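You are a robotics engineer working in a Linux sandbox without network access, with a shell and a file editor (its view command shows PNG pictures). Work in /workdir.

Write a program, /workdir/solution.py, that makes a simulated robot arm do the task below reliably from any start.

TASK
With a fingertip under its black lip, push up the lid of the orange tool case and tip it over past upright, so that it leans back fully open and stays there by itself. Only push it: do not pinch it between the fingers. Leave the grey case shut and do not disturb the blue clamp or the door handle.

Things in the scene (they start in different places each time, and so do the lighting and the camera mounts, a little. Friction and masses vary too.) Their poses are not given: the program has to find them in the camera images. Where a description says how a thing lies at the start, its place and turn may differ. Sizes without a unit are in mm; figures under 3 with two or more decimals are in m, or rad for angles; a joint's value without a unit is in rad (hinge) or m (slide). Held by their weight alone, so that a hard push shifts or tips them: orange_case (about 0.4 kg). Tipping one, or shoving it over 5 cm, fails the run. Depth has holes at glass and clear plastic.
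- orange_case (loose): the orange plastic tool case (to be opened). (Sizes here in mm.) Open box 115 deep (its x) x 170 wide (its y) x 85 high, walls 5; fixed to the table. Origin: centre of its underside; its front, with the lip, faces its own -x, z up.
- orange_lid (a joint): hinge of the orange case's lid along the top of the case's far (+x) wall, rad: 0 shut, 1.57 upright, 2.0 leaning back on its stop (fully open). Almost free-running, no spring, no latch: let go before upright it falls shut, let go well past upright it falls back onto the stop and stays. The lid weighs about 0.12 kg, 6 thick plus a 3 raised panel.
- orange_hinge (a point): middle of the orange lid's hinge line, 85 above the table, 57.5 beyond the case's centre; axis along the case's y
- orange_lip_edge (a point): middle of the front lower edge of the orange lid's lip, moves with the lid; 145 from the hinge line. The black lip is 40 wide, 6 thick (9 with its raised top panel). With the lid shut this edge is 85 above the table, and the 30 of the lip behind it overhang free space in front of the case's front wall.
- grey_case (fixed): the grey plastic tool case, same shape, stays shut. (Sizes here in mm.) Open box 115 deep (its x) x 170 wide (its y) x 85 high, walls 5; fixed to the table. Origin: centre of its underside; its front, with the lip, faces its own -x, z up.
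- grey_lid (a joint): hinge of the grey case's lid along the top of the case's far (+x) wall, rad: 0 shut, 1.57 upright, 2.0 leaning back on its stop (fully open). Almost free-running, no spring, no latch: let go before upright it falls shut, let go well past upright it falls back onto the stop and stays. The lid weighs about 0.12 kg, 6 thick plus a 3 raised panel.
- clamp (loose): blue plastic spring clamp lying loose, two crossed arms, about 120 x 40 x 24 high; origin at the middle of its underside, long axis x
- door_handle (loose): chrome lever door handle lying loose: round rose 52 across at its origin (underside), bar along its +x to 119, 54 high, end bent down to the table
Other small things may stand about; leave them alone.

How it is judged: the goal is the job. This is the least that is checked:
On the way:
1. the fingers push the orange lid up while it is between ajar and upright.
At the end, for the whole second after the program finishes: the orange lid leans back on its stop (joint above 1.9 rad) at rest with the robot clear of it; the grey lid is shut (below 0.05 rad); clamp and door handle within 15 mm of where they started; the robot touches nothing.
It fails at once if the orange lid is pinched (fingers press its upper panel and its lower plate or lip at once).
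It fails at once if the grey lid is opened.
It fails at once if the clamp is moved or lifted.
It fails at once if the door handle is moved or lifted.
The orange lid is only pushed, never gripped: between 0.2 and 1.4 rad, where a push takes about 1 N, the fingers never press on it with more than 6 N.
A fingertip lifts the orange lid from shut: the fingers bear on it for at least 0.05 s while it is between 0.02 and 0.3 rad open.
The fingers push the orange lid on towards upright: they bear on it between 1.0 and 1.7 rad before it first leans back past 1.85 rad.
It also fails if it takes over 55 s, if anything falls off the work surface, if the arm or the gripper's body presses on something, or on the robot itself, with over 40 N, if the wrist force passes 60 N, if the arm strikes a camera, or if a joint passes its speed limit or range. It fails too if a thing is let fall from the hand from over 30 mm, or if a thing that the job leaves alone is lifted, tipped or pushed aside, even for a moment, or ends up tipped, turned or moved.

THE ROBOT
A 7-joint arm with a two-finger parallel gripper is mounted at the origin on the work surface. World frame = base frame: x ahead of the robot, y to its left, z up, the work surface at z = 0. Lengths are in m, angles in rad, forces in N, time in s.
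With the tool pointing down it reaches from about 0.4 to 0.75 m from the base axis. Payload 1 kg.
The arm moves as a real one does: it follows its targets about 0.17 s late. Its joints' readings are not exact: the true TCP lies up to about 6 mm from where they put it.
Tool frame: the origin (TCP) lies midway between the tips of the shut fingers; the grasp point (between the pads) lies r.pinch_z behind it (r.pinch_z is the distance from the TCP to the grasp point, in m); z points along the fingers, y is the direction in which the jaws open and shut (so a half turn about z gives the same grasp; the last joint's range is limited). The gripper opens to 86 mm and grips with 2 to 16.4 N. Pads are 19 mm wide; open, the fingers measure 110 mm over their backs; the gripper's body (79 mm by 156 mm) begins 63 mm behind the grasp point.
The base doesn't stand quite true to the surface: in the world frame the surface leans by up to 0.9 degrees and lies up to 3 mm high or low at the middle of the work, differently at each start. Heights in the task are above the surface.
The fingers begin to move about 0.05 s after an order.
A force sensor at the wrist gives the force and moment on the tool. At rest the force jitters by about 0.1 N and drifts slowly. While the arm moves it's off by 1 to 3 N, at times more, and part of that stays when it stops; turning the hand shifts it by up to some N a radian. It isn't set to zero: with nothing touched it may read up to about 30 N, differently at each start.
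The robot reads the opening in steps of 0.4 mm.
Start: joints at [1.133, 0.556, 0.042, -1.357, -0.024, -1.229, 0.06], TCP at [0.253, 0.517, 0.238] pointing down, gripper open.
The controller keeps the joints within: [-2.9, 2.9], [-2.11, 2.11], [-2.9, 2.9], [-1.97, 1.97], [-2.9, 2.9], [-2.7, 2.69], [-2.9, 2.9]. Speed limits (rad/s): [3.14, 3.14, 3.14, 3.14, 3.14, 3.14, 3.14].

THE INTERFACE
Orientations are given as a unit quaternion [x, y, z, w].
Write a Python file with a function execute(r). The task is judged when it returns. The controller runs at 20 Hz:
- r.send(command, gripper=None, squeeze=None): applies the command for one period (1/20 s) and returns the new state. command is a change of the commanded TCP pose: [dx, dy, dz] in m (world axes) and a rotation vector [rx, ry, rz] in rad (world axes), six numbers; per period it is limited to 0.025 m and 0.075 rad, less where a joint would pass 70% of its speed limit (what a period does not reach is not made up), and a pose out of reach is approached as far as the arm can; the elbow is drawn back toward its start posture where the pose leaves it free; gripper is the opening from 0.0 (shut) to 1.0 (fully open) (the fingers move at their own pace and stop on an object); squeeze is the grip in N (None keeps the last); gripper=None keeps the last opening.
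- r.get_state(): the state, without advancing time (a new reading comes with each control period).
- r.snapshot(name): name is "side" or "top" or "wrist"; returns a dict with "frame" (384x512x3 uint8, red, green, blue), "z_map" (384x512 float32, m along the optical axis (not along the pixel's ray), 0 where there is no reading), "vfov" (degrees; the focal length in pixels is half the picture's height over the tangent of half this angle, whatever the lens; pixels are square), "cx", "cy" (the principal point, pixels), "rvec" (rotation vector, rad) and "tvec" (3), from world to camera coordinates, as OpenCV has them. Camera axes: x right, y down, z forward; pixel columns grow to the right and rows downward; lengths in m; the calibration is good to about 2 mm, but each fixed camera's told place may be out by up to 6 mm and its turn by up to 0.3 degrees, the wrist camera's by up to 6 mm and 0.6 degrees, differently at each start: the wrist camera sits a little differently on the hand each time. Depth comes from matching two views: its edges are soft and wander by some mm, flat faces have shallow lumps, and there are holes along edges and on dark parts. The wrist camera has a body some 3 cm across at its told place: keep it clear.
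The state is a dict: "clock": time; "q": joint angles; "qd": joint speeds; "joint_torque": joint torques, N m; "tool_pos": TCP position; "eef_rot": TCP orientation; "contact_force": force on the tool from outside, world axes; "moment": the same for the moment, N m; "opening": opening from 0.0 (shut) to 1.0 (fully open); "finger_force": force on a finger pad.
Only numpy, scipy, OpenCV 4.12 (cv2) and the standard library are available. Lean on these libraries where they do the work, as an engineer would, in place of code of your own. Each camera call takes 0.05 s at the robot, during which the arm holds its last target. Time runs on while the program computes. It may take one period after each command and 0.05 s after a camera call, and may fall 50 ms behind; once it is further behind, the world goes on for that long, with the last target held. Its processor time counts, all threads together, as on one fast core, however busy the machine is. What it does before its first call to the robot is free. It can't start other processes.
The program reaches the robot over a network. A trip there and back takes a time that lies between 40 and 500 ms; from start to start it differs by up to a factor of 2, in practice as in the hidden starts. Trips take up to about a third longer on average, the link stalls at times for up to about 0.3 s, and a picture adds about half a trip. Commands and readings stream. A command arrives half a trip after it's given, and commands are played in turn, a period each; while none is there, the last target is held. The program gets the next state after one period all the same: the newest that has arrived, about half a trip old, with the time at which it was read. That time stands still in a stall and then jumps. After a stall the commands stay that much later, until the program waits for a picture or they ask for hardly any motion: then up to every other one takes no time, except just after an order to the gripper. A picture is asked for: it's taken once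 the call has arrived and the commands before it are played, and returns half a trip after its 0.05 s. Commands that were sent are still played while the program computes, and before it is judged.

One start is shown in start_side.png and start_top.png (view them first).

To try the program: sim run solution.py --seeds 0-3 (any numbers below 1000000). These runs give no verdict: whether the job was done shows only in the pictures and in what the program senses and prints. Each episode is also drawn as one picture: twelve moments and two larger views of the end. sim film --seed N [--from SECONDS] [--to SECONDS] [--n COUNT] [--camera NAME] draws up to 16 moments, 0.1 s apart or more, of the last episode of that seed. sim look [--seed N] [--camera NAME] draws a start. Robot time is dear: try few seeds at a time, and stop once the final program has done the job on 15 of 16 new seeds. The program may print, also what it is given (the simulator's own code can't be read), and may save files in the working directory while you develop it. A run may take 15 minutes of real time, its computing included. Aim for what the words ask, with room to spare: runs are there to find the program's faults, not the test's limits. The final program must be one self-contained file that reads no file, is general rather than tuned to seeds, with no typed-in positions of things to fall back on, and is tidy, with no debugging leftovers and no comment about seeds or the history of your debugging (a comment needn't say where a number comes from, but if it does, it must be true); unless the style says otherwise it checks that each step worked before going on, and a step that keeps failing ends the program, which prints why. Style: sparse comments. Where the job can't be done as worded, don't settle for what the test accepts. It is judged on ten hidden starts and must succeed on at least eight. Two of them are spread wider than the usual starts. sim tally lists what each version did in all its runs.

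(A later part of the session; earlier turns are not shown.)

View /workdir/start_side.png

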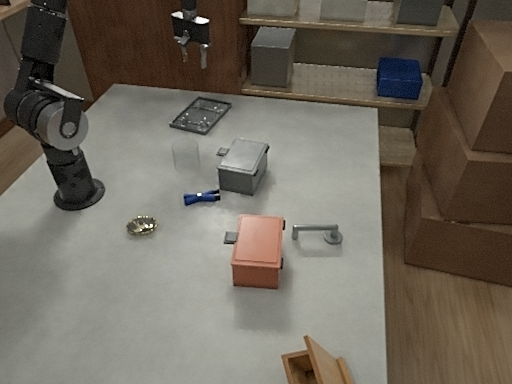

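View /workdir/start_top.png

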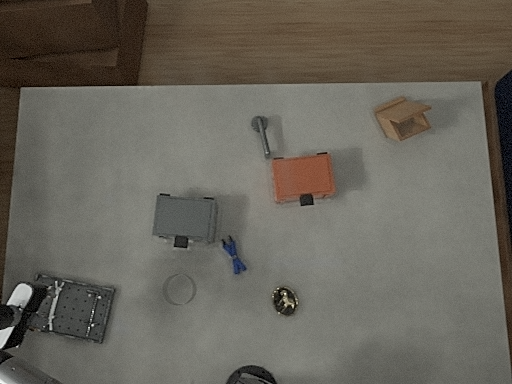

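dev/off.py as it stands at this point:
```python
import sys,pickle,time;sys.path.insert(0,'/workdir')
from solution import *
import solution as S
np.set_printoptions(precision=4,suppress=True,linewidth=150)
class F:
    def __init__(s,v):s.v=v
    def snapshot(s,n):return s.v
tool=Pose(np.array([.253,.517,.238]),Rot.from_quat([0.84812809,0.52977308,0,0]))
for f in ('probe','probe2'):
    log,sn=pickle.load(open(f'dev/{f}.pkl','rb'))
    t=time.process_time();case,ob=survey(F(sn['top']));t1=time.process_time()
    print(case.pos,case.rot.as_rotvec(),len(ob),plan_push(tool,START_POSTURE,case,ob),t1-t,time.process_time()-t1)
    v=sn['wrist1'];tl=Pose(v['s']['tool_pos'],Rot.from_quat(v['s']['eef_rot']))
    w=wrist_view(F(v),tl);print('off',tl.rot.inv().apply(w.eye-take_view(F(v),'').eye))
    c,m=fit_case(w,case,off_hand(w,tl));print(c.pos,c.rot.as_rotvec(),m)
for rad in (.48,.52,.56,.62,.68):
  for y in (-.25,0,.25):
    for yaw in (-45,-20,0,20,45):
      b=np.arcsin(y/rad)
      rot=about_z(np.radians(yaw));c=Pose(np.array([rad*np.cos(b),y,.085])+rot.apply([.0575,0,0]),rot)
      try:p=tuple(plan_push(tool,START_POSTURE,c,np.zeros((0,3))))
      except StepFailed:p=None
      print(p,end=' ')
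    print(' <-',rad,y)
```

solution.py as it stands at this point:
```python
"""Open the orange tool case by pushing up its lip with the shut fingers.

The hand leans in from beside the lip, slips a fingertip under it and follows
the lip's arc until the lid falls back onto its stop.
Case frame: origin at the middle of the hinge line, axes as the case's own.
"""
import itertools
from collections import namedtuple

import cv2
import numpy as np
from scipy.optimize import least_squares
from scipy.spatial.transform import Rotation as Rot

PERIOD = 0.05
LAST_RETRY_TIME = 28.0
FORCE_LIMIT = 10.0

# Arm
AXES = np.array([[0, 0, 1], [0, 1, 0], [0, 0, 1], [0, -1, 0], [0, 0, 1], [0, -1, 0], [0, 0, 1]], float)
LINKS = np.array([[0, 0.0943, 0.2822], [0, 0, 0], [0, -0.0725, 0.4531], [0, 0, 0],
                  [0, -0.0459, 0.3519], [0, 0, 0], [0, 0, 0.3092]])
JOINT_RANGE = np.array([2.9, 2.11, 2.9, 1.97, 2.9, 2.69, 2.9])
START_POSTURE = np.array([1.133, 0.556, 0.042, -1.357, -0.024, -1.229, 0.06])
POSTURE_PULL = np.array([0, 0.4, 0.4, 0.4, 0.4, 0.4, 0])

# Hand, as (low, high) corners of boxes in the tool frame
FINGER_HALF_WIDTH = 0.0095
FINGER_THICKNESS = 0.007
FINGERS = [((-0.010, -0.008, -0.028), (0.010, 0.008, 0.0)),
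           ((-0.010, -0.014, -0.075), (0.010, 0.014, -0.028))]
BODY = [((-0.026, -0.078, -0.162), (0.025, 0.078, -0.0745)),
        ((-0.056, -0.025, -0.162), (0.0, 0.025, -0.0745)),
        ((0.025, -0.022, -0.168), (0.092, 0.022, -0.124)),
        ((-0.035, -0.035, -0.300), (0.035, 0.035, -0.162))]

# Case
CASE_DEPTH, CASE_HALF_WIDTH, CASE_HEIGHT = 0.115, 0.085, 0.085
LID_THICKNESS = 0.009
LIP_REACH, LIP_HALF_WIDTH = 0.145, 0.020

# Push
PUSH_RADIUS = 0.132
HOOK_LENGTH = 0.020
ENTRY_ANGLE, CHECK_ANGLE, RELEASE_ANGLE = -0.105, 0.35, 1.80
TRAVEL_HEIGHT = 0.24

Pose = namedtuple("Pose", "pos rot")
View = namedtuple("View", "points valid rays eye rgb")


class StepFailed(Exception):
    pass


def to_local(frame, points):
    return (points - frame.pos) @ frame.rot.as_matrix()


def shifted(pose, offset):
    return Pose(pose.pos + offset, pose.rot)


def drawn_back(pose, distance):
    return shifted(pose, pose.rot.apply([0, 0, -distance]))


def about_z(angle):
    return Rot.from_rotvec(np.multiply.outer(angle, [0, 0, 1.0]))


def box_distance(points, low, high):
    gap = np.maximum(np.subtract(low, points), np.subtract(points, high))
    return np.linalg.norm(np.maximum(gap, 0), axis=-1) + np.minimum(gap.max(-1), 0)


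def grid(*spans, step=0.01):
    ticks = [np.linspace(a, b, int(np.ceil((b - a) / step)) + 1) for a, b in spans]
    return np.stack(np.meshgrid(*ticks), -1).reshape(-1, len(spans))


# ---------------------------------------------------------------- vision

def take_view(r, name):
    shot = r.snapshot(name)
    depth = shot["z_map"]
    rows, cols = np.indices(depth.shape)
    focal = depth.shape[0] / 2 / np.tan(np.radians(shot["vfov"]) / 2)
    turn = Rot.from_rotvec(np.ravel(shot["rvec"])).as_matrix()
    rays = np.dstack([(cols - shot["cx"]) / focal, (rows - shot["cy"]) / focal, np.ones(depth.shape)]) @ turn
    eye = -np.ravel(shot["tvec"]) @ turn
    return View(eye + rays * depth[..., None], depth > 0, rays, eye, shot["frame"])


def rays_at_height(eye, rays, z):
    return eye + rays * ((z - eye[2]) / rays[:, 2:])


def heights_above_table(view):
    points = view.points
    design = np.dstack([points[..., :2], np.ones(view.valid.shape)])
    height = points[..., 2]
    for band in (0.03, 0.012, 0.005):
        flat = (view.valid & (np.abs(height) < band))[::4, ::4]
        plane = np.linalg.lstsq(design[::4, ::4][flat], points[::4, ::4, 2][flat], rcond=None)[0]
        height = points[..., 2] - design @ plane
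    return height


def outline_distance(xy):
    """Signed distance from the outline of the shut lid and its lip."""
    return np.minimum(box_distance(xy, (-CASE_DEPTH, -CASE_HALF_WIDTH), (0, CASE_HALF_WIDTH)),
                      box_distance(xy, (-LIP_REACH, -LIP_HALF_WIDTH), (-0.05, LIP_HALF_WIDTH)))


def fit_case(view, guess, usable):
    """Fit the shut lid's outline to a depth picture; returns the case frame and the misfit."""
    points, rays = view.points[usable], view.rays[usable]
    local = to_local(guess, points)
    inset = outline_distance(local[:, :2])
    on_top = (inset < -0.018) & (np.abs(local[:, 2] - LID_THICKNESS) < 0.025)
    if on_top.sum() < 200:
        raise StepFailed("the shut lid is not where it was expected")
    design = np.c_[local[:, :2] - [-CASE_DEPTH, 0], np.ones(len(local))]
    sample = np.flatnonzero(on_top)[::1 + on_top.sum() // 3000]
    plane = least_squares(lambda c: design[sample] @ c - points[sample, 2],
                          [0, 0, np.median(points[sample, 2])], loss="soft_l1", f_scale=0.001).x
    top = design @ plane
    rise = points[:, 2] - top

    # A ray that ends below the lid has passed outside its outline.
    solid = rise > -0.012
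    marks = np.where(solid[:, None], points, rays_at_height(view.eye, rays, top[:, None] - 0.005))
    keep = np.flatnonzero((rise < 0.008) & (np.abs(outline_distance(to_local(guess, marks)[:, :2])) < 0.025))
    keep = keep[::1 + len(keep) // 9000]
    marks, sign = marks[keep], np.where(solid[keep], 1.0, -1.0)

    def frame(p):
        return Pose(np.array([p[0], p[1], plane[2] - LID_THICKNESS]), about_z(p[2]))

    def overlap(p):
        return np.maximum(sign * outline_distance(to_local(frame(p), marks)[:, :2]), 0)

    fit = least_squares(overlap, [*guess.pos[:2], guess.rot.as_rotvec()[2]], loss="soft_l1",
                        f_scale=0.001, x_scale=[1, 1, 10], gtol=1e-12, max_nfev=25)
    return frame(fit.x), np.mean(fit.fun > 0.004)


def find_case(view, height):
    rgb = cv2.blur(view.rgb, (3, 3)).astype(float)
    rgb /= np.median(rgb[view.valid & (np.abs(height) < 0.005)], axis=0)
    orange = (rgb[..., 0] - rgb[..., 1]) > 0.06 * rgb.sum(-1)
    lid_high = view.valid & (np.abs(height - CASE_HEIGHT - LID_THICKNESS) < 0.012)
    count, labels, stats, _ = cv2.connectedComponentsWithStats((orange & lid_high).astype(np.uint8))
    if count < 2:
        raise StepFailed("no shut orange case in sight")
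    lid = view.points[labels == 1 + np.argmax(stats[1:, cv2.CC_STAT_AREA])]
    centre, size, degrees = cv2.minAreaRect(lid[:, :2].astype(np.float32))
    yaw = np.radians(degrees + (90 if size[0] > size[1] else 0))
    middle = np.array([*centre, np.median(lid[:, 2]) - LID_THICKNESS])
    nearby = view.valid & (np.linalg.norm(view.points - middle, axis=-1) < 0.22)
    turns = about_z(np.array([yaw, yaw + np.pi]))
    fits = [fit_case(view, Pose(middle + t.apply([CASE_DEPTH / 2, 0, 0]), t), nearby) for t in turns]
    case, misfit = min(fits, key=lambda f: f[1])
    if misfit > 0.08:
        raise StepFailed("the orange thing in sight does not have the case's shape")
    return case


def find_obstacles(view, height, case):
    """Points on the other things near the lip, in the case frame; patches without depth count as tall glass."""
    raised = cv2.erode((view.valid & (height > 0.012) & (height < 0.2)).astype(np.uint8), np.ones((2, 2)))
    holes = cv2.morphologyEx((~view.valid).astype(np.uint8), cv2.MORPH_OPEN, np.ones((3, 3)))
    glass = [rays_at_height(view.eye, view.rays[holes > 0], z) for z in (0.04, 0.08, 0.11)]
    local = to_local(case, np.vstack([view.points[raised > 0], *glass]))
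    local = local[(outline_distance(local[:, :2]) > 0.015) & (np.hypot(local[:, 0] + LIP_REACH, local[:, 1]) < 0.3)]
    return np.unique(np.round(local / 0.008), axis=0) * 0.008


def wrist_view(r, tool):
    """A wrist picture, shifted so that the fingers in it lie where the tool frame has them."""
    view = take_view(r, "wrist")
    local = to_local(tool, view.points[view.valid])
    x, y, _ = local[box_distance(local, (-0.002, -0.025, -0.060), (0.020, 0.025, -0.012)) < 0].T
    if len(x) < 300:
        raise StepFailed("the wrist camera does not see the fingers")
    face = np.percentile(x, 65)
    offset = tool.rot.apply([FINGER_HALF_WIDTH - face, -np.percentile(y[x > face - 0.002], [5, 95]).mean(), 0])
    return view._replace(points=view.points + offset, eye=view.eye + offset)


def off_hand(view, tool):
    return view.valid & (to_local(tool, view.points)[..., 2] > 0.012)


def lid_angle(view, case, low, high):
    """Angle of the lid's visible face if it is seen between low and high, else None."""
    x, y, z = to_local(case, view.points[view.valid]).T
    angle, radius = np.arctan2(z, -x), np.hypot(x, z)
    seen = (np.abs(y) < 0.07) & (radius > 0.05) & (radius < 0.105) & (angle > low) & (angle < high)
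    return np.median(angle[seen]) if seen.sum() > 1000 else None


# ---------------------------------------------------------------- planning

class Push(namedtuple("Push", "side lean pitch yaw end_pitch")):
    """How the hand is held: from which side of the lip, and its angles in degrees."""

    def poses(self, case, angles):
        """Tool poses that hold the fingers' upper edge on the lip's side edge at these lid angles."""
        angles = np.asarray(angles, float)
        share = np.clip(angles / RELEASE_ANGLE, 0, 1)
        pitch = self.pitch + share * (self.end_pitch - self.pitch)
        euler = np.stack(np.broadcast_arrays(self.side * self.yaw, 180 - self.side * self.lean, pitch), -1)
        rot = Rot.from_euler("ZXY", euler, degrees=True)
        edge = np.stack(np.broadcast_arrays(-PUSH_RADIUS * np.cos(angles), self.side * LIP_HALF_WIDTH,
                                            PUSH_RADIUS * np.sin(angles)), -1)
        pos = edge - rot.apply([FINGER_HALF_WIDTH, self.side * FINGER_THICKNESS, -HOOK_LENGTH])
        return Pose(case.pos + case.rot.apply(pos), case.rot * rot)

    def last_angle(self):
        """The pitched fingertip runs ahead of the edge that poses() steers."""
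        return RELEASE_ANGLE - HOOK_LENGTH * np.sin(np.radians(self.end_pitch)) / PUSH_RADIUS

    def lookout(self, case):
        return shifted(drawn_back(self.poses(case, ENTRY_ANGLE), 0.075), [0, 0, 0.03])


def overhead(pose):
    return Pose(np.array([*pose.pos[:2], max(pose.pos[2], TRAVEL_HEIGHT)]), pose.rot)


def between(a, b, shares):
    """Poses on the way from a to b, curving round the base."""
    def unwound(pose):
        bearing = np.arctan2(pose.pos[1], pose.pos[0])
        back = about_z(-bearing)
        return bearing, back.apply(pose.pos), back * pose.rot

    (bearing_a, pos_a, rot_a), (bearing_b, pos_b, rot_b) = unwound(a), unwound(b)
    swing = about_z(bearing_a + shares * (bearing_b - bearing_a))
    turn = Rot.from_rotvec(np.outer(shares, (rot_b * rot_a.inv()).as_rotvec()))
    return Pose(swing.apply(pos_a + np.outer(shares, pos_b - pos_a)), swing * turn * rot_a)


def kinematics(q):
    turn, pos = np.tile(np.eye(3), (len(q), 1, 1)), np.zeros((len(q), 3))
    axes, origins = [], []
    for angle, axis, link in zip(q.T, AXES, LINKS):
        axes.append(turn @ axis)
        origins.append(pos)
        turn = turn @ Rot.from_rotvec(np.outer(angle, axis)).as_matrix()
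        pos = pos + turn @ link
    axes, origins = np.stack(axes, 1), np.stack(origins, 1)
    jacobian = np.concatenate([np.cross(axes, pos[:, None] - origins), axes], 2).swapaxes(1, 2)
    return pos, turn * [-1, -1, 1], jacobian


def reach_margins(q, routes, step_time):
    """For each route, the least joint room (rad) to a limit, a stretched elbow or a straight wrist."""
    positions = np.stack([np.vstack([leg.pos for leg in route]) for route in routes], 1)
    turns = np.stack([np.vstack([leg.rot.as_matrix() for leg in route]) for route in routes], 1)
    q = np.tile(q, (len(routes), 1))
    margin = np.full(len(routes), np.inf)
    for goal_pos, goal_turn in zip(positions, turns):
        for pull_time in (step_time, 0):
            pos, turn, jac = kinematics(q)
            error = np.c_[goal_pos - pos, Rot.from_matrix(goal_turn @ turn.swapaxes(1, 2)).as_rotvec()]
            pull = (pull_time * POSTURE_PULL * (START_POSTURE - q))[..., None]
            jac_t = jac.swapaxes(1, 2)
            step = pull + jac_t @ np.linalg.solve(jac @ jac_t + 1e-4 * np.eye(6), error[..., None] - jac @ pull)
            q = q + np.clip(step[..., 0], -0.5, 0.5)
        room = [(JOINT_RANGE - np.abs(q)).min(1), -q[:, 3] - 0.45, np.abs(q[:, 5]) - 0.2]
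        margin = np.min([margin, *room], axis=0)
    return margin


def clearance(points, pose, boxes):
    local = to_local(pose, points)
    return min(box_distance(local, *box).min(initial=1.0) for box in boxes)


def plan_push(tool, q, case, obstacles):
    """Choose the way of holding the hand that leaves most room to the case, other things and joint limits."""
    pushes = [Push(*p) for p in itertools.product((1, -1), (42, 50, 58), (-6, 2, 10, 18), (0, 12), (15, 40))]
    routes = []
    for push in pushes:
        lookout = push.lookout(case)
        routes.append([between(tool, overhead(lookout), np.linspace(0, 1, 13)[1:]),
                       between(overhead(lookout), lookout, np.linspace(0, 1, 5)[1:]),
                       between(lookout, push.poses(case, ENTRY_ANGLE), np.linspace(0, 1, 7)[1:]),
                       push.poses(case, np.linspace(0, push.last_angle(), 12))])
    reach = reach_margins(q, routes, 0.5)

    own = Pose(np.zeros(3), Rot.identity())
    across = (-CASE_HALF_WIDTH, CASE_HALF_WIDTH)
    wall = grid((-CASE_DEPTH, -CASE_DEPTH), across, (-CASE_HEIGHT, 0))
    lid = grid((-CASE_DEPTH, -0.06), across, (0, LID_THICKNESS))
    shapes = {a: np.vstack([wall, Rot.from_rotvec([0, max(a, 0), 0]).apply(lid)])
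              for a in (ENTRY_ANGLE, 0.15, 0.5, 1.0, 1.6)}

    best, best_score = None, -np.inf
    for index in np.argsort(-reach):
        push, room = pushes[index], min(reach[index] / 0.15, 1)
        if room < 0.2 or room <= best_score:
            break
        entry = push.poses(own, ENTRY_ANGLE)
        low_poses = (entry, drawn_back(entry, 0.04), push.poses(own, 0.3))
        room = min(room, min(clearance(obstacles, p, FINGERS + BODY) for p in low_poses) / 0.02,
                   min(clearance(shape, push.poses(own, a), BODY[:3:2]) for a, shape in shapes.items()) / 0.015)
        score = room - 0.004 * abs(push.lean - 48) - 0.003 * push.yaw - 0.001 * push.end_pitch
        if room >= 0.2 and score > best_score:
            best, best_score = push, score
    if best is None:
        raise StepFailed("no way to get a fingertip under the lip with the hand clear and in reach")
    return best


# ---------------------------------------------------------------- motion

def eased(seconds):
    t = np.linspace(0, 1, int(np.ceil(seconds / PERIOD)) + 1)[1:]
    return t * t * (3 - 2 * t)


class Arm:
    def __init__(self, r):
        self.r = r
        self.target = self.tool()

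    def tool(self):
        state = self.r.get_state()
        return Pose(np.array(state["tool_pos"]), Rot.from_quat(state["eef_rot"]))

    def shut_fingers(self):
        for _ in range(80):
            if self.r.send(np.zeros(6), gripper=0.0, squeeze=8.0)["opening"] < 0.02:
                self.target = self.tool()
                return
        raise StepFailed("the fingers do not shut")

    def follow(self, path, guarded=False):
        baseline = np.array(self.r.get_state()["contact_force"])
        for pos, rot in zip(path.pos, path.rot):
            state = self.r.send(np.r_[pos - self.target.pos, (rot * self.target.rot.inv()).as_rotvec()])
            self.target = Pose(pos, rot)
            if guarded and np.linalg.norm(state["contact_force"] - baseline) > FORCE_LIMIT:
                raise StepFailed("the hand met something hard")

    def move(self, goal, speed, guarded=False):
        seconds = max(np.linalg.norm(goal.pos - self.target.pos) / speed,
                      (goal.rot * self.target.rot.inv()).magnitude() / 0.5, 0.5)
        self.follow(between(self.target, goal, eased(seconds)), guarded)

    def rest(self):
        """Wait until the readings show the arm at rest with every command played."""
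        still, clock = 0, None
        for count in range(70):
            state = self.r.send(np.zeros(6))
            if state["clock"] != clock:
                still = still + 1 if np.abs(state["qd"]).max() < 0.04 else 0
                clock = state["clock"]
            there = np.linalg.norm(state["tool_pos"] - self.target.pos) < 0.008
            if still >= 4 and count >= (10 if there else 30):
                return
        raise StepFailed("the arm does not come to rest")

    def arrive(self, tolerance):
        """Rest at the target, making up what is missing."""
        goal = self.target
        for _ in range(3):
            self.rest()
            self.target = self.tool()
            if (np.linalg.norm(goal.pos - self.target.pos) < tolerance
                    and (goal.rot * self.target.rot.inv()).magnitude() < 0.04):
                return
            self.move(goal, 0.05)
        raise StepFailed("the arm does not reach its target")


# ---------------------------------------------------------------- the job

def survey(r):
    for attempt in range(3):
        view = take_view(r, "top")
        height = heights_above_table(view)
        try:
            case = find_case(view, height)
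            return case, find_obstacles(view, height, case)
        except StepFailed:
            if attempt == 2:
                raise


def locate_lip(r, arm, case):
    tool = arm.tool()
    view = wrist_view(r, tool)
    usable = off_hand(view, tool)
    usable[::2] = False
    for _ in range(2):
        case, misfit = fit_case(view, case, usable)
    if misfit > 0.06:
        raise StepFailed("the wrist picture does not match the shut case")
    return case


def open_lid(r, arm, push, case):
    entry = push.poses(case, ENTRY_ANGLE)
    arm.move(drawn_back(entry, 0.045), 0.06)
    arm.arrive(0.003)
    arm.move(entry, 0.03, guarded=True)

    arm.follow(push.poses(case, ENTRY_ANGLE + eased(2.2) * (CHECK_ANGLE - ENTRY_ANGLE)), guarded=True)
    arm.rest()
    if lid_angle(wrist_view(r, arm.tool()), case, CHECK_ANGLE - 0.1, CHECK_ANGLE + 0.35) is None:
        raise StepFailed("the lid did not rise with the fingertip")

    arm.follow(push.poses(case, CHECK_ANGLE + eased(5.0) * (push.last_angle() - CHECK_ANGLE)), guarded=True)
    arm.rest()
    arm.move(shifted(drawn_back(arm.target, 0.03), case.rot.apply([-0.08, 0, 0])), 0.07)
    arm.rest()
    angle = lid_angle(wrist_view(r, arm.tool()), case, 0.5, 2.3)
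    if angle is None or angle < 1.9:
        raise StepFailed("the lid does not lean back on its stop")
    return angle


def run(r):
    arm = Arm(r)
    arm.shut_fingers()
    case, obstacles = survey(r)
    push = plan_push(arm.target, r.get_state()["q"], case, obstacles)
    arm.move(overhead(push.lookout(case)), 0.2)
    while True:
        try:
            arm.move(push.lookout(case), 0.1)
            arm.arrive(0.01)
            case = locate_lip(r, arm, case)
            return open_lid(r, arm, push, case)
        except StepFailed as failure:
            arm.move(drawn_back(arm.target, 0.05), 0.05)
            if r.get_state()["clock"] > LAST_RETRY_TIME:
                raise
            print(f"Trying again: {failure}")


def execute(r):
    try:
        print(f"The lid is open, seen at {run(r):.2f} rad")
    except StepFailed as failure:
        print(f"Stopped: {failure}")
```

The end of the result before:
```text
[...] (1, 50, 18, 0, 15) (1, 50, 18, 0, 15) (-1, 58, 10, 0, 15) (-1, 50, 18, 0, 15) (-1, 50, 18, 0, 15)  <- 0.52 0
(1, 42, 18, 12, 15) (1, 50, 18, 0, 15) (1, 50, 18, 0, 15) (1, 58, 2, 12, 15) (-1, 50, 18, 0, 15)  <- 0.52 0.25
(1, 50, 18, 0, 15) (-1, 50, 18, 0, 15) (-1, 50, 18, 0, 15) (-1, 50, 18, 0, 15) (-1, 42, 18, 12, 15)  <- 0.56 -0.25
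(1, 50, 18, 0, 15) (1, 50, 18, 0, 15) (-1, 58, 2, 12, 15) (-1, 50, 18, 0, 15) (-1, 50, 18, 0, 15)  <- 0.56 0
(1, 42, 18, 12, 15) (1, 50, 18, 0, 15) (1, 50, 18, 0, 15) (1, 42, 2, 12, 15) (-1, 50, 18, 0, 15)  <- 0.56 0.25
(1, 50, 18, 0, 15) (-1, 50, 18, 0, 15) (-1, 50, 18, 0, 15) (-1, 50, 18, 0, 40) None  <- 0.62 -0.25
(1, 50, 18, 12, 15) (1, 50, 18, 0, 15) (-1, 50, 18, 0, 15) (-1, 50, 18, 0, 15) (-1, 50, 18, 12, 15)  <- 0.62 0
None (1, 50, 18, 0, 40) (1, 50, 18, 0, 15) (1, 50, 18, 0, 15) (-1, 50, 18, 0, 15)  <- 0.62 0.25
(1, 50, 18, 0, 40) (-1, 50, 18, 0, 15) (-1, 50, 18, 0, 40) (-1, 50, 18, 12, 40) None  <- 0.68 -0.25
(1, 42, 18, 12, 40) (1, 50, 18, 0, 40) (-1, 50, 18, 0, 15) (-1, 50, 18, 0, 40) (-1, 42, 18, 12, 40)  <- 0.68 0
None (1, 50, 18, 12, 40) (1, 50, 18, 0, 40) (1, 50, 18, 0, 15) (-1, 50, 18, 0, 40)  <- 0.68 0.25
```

```bash
cd /workdir; python3 - <<'E'
s=open('solution.py').read()
s=s.replace('''    pushes = [Push(*p) for p in itertools.product((1, -1), (42, 50, 58), (-6, 2, 10, 18), (0, 12), (15, 40))]
''','''    pushes = [Push(*p) for p in itertools.product((1, -1), (36, 43, 50, 58, 66), (-14, -6, 2, 10, 18),
                                                  (0, 12, 24), (15, 45))]
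''')
s=s.replace('''        room = min(room, min(clearance(obstacles, p, FINGERS + BODY) for p in low_poses) / 0.02,
                   min(clearance(shape, push.poses(own, a), BODY[:3:2]) for a, shape in shapes.items()) / 0.015)
''','''        room = min(room, clearance(wall, entry, FINGERS) / 0.011,
                   min(clearance(obstacles, p, FINGERS + BODY) for p in low_poses) / 0.02,
                   min(clearance(shape, push.poses(own, a), BODY) for a, shape in shapes.items()) / 0.015)
''')
s=s.replace("shifted(drawn_back(arm.target, 0.03), case.rot.apply([-0.08, 0, 0])), 0.07)","shifted(drawn_back(arm.target, 0.06), case.rot.apply([-0.08, 0, 0])), 0.07)")
open('solution.py','w').write(s)
E
OMP_NUM_THREADS=1 python3 dev/off.py
cat > dev/tail.py <<'E'

import pickle,time as _t
_ex=execute;_plan=plan_push;_loc=locate_lip;_la=lid_angle;_D={}
def plan_push(*a):
    p=_plan(*a);print('top',a[2].pos.round(4),a[2].rot.as_rotvec()[2].round(3),tuple(p));_D['push']=tuple(p);return p
def locate_lip(r,arm,case):
    c=_loc(r,arm,case);print('wrist-top',case.rot.inv().apply(c.pos-case.pos).round(4),(c.rot*case.rot.inv()).as_rotvec()[2].round(3),r.get_state()['clock']);_D['case']=(c.pos,c.rot.as_quat());return c
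def lid_angle(*a):
    x=_la(*a);print('angle',x);return x
class _R:
    def __init__(s,r):s.r=r;s.log=[];s.sn=[]
    def get_state(s):return s.r.get_state()
    def send(s,*a,**k):x=s.r.send(*a,**k);s.log.append(x);return x
    def snapshot(s,n):x=s.r.snapshot(n);s.sn.append((n,dict(x),s.r.get_state()));return x
def execute(r):
    w=_R(r)
    try:_ex(w)
    finally:
        q=np.array([x['q'] for x in w.log]);print('q4',q[:,3].min().round(2),q[:,3].max().round(2),'|q6|',np.abs(q[:,5]).min().round(2))
        for n in('top','side'):w.snapshot(n)
        f='/workdir/dev/log_%d.pkl'%int(w.sn[0][1]['frame'].sum()%100000);print(f)
        pickle.dump((w.log,w.sn,_D),open(f,'wb'))
E
cat solution.py dev/tail.py > dev/try.py; sim run dev/try.py --seeds 1-2
```

```text
[0.6621 0.0788 0.0889] [-0.     -0.     -0.3717] 735 Push(side=1, lean=50, pitch=-6, yaw=24, end_pitch=15) 0.10813433500000003 0.5140194730000001
off [ 0.0036 -0.0019  0.    ]
[0.6595 0.0713 0.0939] [-0.     -0.     -0.4049] 0.00591792100861958
[ 0.5653 -0.0783  0.0826] [0.     0.     0.5551] 98 Push(side=-1, lean=50, pitch=-6, yaw=24, end_pitch=15) 0.09859622599999995 0.4298482130000001
off [ 0.0028  0.0042 -0.    ]
[ 0.5732 -0.0901  0.0883] [0.     0.     0.5482] 0.003192999053926206
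(1, 66, 2, 12, 15) (-1, 66, 2, 12, 15) (-1, 50, -6, 24, 15) (-1, 50, -6, 24, 15) (-1, 50, -6, 24, 15)  <- 0.48 -0.25
(1, 50, -6, 24, 15) (1, 50, 2, 12, 15) (-1, 66, -6, 12, 15) (-1, 43, 2, 12, 15) (-1, 50, -6, 24, 15)  <- 0.48 0
(1, 36, 2, 12, 15) (1, 50, -6, 24, 15) (1, 50, -6, 24, 15) (1, 58, 10, 0, 15) (-1, 58, 2, 12, 15)  <- 0.48 0.25
(1, 50, -6, 24, 15) (-1, 50, 2, 12, 15) (-1, 50, -6, 24, 15) (-1, 50, -6, 24, 15) (-1, 36, 2, 12, 15)  <- 0.52 -0.25
(1, 50, -6, 24, 15) (1, 50, -6, 24, 15) (-1, 58, 10, 0, 15) (-1, 50, -6, 24, 15) (-1, 50, -6, 24, 15)  <- 0.52 0
(1, 36, 2, 12, 15) (1, 50, -6, 24, 15) (1, 50, -6, 24, 15) (1, 58, 2, 12, 15) (-1, 50, -6, 24, 15)  <- 0.52 0.25
(1, 50, -6, 24, 15) (-1, 50, -6, 24, 15) (-1, 50, -6, 24, 15) (-1, 50, -6, 24, 15) (-1, 36, 10, 12, 15)  <- 0.56 -0.25
(1, 50, -6, 24, 15) (1, 50, -6, 24, 15) (-1, 58, 2, 12, 15) (-1, 50, -6, 24, 15) (-1, 50, -6, 24, 15)  <- 0.56 0
(1, 36, 2, 24, 15) (1, 50, -6, 24, 15) (1, 50, -6, 24, 15) (1, 43, 2, 12, 15) (-1, 50, -6, 24, 15)  <- 0.56 0.25
(1, 50, -6, 24, 15) (-1, 50, -6, 24, 15) (-1, 50, -6, 24, 15) (-1, 36, 2, 12, 15) (-1, 36, 18, 24, 15)  <- 0.62 -0.25
(1, 36, 2, 12, 15) (1, 50, -6, 24, 15) (-1, 50, -6, 24, 15) (-1, 50, -6, 24, 15) (-1, 36, 2, 12, 15)  <- 0.62 0
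(1, 36, 18, 24, 15) (1, 36, 2, 12, 15) (1, 50, -6, 24, 15) (1, 50, -6, 24, 15) (-1, 50, -6, 24, 15)  <- 0.62 0.25
(1, 50, -6, 24, 15) (-1, 50, -6, 24, 15) (-1, 50, -6, 24, 15) (-1, 36, 2, 24, 15) None  <- 0.68 -0.25
(1, 36, 10, 24, 15) (1, 50, -6, 24, 15) (-1, 50, -6, 24, 15) (-1, 50, -6, 24, 15) (-1, 36, 10, 24, 15)  <- 0.68 0
None (1, 36, 2, 24, 15) (1, 50, -6, 24, 15) (1, 50, -6, 24, 15) (-1, 50, -6, 24, 15)  <- 0.68 0.25
seed 1: ran (23.12 s, 0.89 s of it while the program computed)
  peaks (forces smoothed over 0.04 s; joint_speed as a share of its limit): {'wrist_N': 0.78, 'joint_speed': 0.23}
  printed:
    top [ 0.5661 -0.0789  0.0819] 0.554 (-1, 50, -6, 24, 15)
    wrist-top [-0.0039 -0.0176  0.0051] -0.023 7.65
    angle 0.426863888904371
    angle 2.011047404375933
    The lid is open, seen at 2.01 rad
    q4 -1.36 -1.0 |q6| 1.23
    /workdir/dev/log_35795.pkl
seed 2: ran (21.71 s, 0.54 s of it while the program computed)
  peaks (forces smoothed over 0.04 s; joint_speed as a share of its limit): {'wrist_N': 1.28, 'joint_speed': 0.14}
  printed:
    top [0.6944 0.1463 0.0879] -0.407 (1, 36, 2, 12, 15)
    wrist-top [-0.0051 -0.0042  0.0008] 0.005 6.025
    angle 0.3974170410374752
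    angle 1.9957651202149647
    The lid is open, seen at 2.00 rad
    q4 -1.37 -0.58 |q6| 1.23
    /workdir/dev/log_84744.pkl
seed 1 drawn, picture: /workdir/pics/film_4_1.png
seed 2 drawn, picture: /workdir/pics/film_4_2.png
2 run
```

View /workdir/pics/film_4_1.png

```bash
cd /workdir; sim film --seed 1 --from 9 --to 22 --n 16 --camera wrist
cat > dev/show.py <<'E'
import sys,pickle;sys.path.insert(0,'/workdir')
from solution import *
np.set_printoptions(precision=4,suppress=True,linewidth=150)
class F:
    def __init__(s,v):s.v=v
    def snapshot(s,n):return s.v
rows=[]
for f in sys.argv[1:]:
    log,sn,D=pickle.load(open(f,'rb'));case=Pose(D['case'][0],Rot.from_quat(D['case'][1]));ims=[]
    for i,(n,v,s) in enumerate([x for x in sn if x[0]=='wrist'][-3:]):
        tl=Pose(s['tool_pos'],Rot.from_quat(s['eef_rot']));w=wrist_view(F(v),tl);off=w.eye-take_view(F(v),'').eye
        print(f,tl.rot.inv().apply(off))
        a=[0,lid_angle(w,case,.25,.7) or 0,2.0][i]
        o=np.array([[0,.085],[-.115,.085],[-.115,.02],[-.145,.02],[-.145,-.02],[-.115,-.02],[-.115,-.085],[0,-.085]])
        P=case.pos+case.rot.apply(Rot.from_rotvec([0,a,0]).apply(np.c_[o,np.full(8,[.006,.006,0][i])]))-off
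        fo=192/np.tan(np.radians(v['vfov']/2));K=np.array([[fo,0,v['cx']],[0,fo,v['cy']],[0,0,1]])
        uv=cv2.projectPoints(P,np.array(v['rvec'],float),np.array(v['tvec'],float),K,None)[0]
        im=v['frame'][...,::-1].copy();cv2.polylines(im,[np.round(uv).astype(np.int32)],True,(0,255,0));ims.append(im)
    rows.append(np.hstack(ims))
cv2.imwrite('m.png',np.vstack(rows))
E
python3 dev/show.py dev/log_35795.pkl dev/log_84744.pkl
```

View /workdir/m.png

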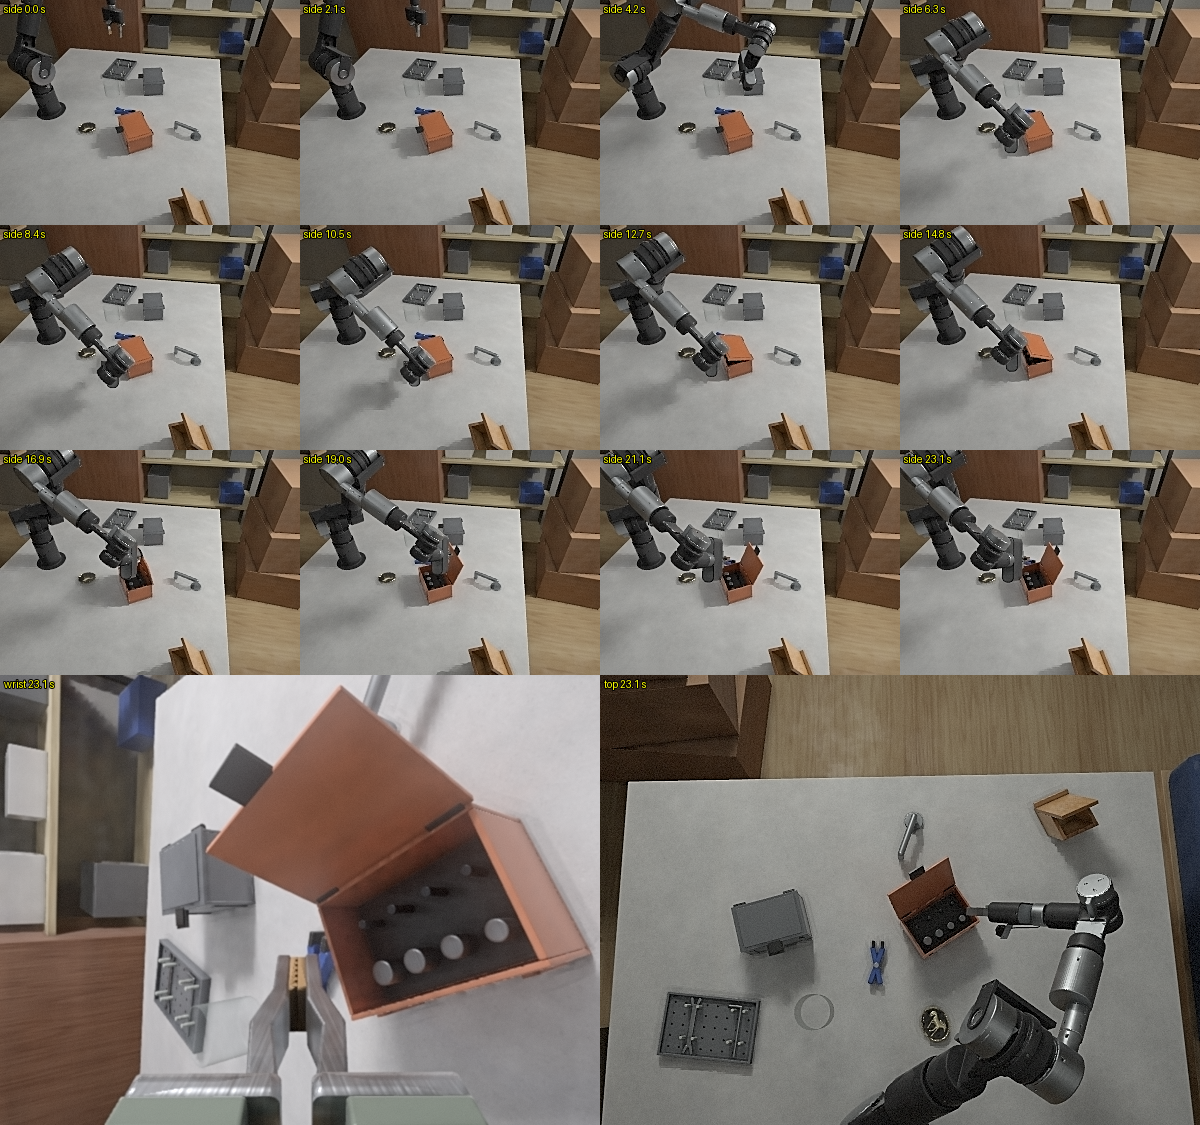

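```text
picture: /workdir/pics/part_0_1.png
dev/log_35795.pkl [ 0.0028  0.0043 -0.    ]
dev/log_35795.pkl [ 0.0028  0.008  -0.    ]
dev/log_35795.pkl [0.0028 0.0045 0.    ]
dev/log_84744.pkl [ 0.0045 -0.0005 -0.    ]
dev/log_84744.pkl [ 0.0045 -0.0049  0.    ]
dev/log_84744.pkl [ 0.0046 -0.0003 -0.    ]
```

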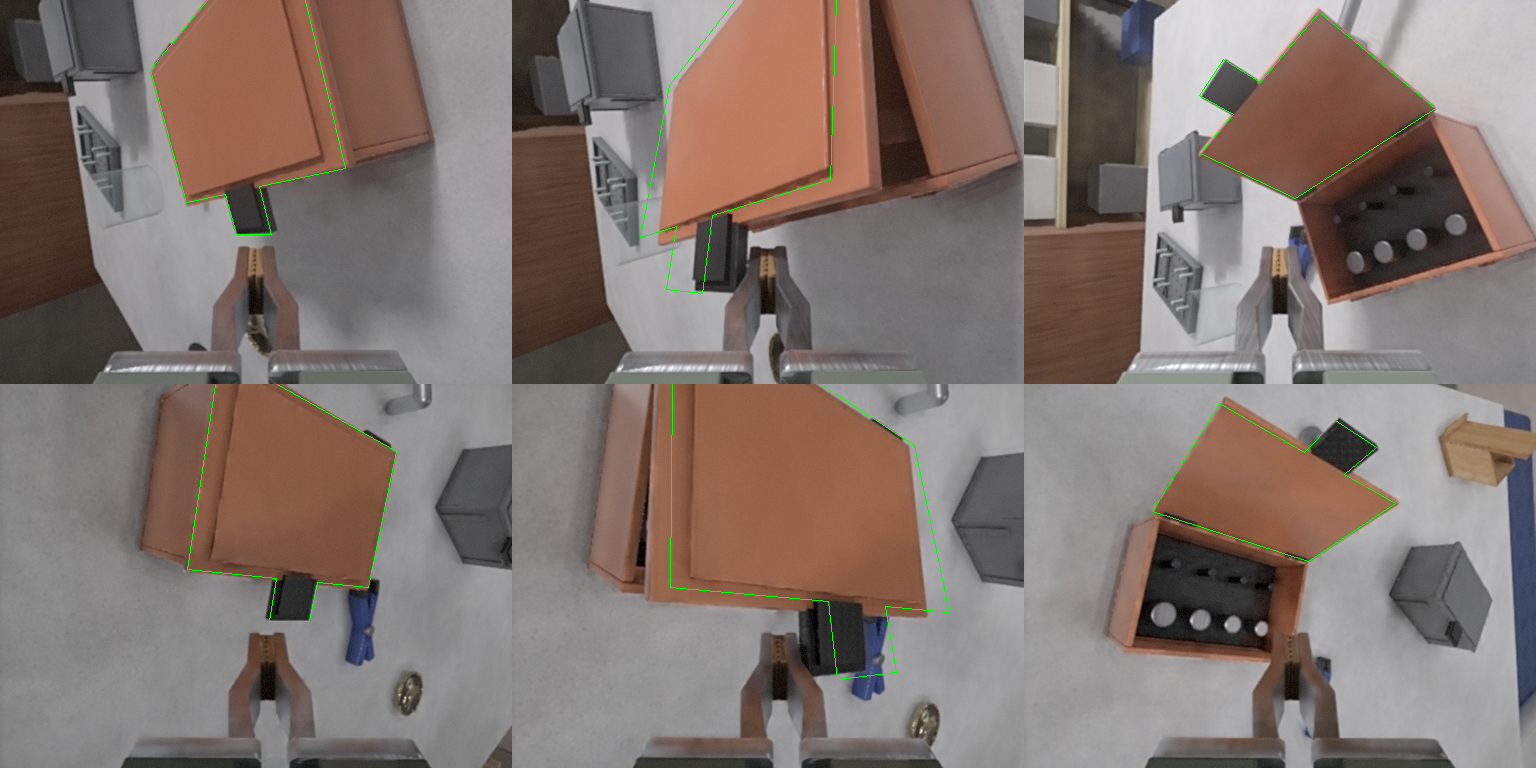

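View /workdir/pics/part_0_1.png

```bash
cd /workdir; sim film --seed 2 --from 8 --to 18.5 --n 16 --camera side
```

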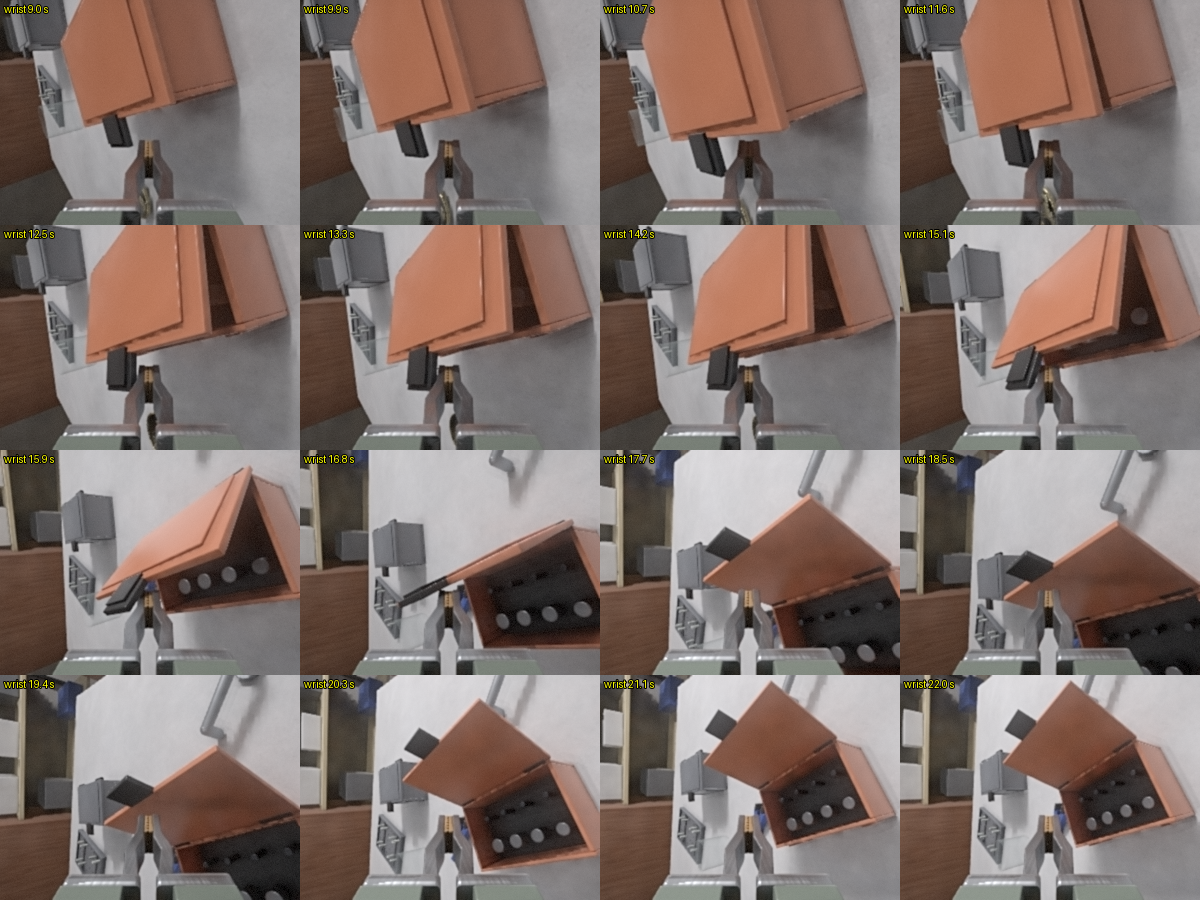

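```text
picture: /workdir/pics/part_1_2.png
```

```bash
cd /workdir; python3 - <<'E'
s=open('solution.py').read()
def rep(a,b):
    global s
    assert s.count(a)==1,a
    s=s.replace(a,b)
a=s.index("def wrist_view");b=s.index("def lid_angle")
s=s[:a]+'''def finger_offset(view, tool):
    """The wrist camera's error across the tool axis, from where it sees the shut fingers."""
    local = to_local(tool, view.points[view.valid])
    x, y, _ = local[box_distance(local, (-0.002, -0.025, -0.060), (0.020, 0.025, -0.012)) < 0].T
    if len(x) < 300:
        raise StepFailed("the wrist camera does not see the fingers")
    face = np.percentile(x, 65)
    return np.array([FINGER_HALF_WIDTH - face, -np.percentile(y[x > face - 0.002], [5, 95]).mean(), 0])


def wrist_view(r, tool, offset):
    view, shift = take_view(r, "wrist"), tool.rot.apply(offset)
    return view._replace(points=view.points + shift, eye=view.eye + shift)


'''+s[b:]
a=s.index("def locate_lip");b=s.index("    if misfit > 0.06")
s=s[:a]+'''def locate_lip(r, tool, offset, case):
    view = wrist_view(r, tool, offset)
    usable = view.valid & (to_local(tool, view.points)[..., 2] > 0.012)
    usable[::2] = False
    for _ in range(3):
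        case, misfit = fit_case(view, case, usable)
'''+s[b:]
rep("def open_lid(r, arm, push, case):","def open_lid(r, arm, offset, push, case):")
s=s.replace("wrist_view(r, arm.tool())","wrist_view(r, arm.tool(), offset)")
rep('''            case = locate_lip(r, arm, case)
            return open_lid(r, arm, push, case)''','''            offset = finger_offset(take_view(r, "wrist"), arm.tool())
            case = locate_lip(r, arm.tool(), offset, case)
            return open_lid(r, arm, offset, push, case)''')
rep("low_poses = (entry, drawn_back(entry, 0.04), push.poses(own, 0.3))","passed = [push.lookout(own), drawn_back(entry, STANDOFF), *(push.poses(own, a) for a in shapes)]")
rep("for p in low_poses","for p in passed")
rep("drawn_back(entry, 0.045)","drawn_back(entry, STANDOFF)")
rep("HOOK_LENGTH = 0.020\n","HOOK_LENGTH = 0.020\nSTANDOFF = 0.045\n")
rep("(np.hypot(local[:, 0] + LIP_REACH, local[:, 1]) < 0.3)]","(np.hypot(local[:, 0] + 0.1, local[:, 1]) < 0.35)]")
rep("0.004 * abs(push.lean - 48)","0.008 * abs(push.lean - 49)")
open('solution.py','w').write(s)
t=open('dev/tail.py').read()
t=t.replace("def locate_lip(r,arm,case):\n    c=_loc(r,arm,case);","def locate_lip(r,tool,off,case):\n    c=_loc(r,tool,off,case);print('off',off.round(4));_D['off']=off;")
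open('dev/tail.py','w').write(t)
open('dev/fault.py','w').write(s+t+'''
_l2=locate_lip;_n=[0]
def locate_lip(*a):
    c=_l2(*a);_n[0]+=1
    return shifted(c,c.rot.apply([-.022,0,0])) if _n[0]==1 else c
''')
E
cat solution.py dev/tail.py > dev/try.py; sim run dev/try.py --seeds 5-7; sim run dev/fault.py --seeds 8
```

```text
seed 5: ran (23.82 s, 0.57 s of it while the program computed)
  peaks (forces smoothed over 0.04 s; joint_speed as a share of its limit): {'wrist_N': 0.89, 'joint_speed': 0.25}
  printed:
    top [ 0.5695 -0.1265  0.0763] 0.256 (-1, 50, -6, 24, 15)
    off [-0.0034 -0.0012  0.    ]
    wrist-top [-0.0007 -0.0081  0.004 ] -0.057 8.25
    angle 0.46536529601871685
    angle 2.0020786665322863
    The lid is open, seen at 2.00 rad
    q4 -1.6 -1.23 |q6| 1.11
    /workdir/dev/log_74942.pkl
seed 6: ran (22.34 s, 1.28 s of it while the program computed)
  peaks (forces smoothed over 0.04 s; joint_speed as a share of its limit): {'wrist_N': 0.7, 'joint_speed': 0.11}
  printed:
    top [0.6875 0.1022 0.0857] 0.024 (1, 50, -6, 24, 15)
    off [ 0.0008 -0.002   0.    ]
    wrist-top [0.0017 0.0088 0.0049] 0.015 6.475
    angle 0.44557504717410057
    angle 1.9897686983695402
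    The lid is open, seen at 1.99 rad
    q4 -1.63 -1.36 |q6| 0.74
    /workdir/dev/log_86184.pkl
seed 7: ran (24.37 s, 1.26 s of it while the program computed)
  peaks (forces smoothed over 0.04 s; joint_speed as a share of its limit): {'wrist_N': 0.83, 'joint_speed': 0.25}
  printed:
    top [ 0.6497 -0.0682  0.0881] 0.024 (-1, 50, -6, 24, 15)
    off [0.0006 0.0021 0.    ]
    wrist-top [-0.0014 -0.0082 -0.0019] -0.021 8.7667
    angle 0.4600490088692236
    angle 1.9673037497461459
    The lid is open, seen at 1.97 rad
    q4 -1.73 -1.36 |q6| 0.87
    /workdir/dev/log_58370.pkl
seed 5 drawn, picture: /workdir/pics/film_7_5.png
seed 6 drawn, picture: /workdir/pics/film_7_6.png
seed 7 drawn, picture: /workdir/pics/film_7_7.png
3 run
seed 8: ran (29.72 s, 0.92 s of it while the program computed)
  peaks (forces smoothed over 0.04 s; joint_speed as a share of its limit): {'wrist_N': 0.92, 'joint_speed': 0.14}
  printed:
    top [0.6341 0.277  0.0869] 0.332 (1, 50, -6, 24, 15)
    off [0.0019 0.0023 0.    ]
    wrist-top [0.0008 0.006  0.0001] 0.002 5.6
    angle None
    Trying again: the lid did not rise with the fingertip
    off [0.0019 0.0023 0.    ]
    wrist-top [ 0.0211 -0.      0.0001] 0.0 14.0667
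    angle 0.46737753463989773
    angle 1.9998555503441902
    The lid is open, seen at 2.00 rad
    q4 -1.71 -1.36 |q6| 0.68
    /workdir/dev/log_93663.pkl
seed 8 drawn, picture: /workdir/pics/film_8_8.png
1 run
```

```bash
cd /workdir; sed -i "s/w=wrist_view(F(v),tl);/w=wrist_view(F(v),tl,D['off']);/; s/lid_angle(w,case,.25,.7) or 0/(lid_angle(w,case,.25,.7) or 0)-.11/; /print(f,tl/d" dev/show.py
cat >> dev/show.py <<'E'
for f in sys.argv[1:]:
    log,sn,D=pickle.load(open(f,'rb'))
    t=[v['frame'][...,::-1] for n,v,s in sn if n=='top'];c,_=survey(F(sn[0][1]))
    v=sn[0][1];o=np.array([[0,.085],[-.115,.085],[-.115,.02],[-.145,.02],[-.145,-.02],[-.115,-.02],[-.115,-.085],[0,-.085]])
    fo=192/np.tan(np.radians(v['vfov']/2));K=np.array([[fo,0,v['cx']],[0,fo,v['cy']],[0,0,1]])
    uv=cv2.projectPoints(c.pos+c.rot.apply(np.c_[o,np.full(8,.006)]),np.array(v['rvec'],float),np.array(v['tvec'],float),K,None)[0]
    x,y=uv.mean(0)[0].astype(int)-48
    a=cv2.resize(t[0][y:y+96,x:x+96],None,fx=4,fy=4,interpolation=cv2.INTER_CUBIC);cv2.polylines(a,[np.round((uv-[x,y]+.5)*4).astype(np.int32)],True,(0,255,0))
    rows[sys.argv.index(f)-1]=np.hstack([rows[sys.argv.index(f)-1],a])
cv2.imwrite('m.png',np.vstack(rows))
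E
python3 dev/show.py dev/log_74942.pkl dev/log_58370.pkl dev/log_86184.pkl
```

View /workdir/m.png

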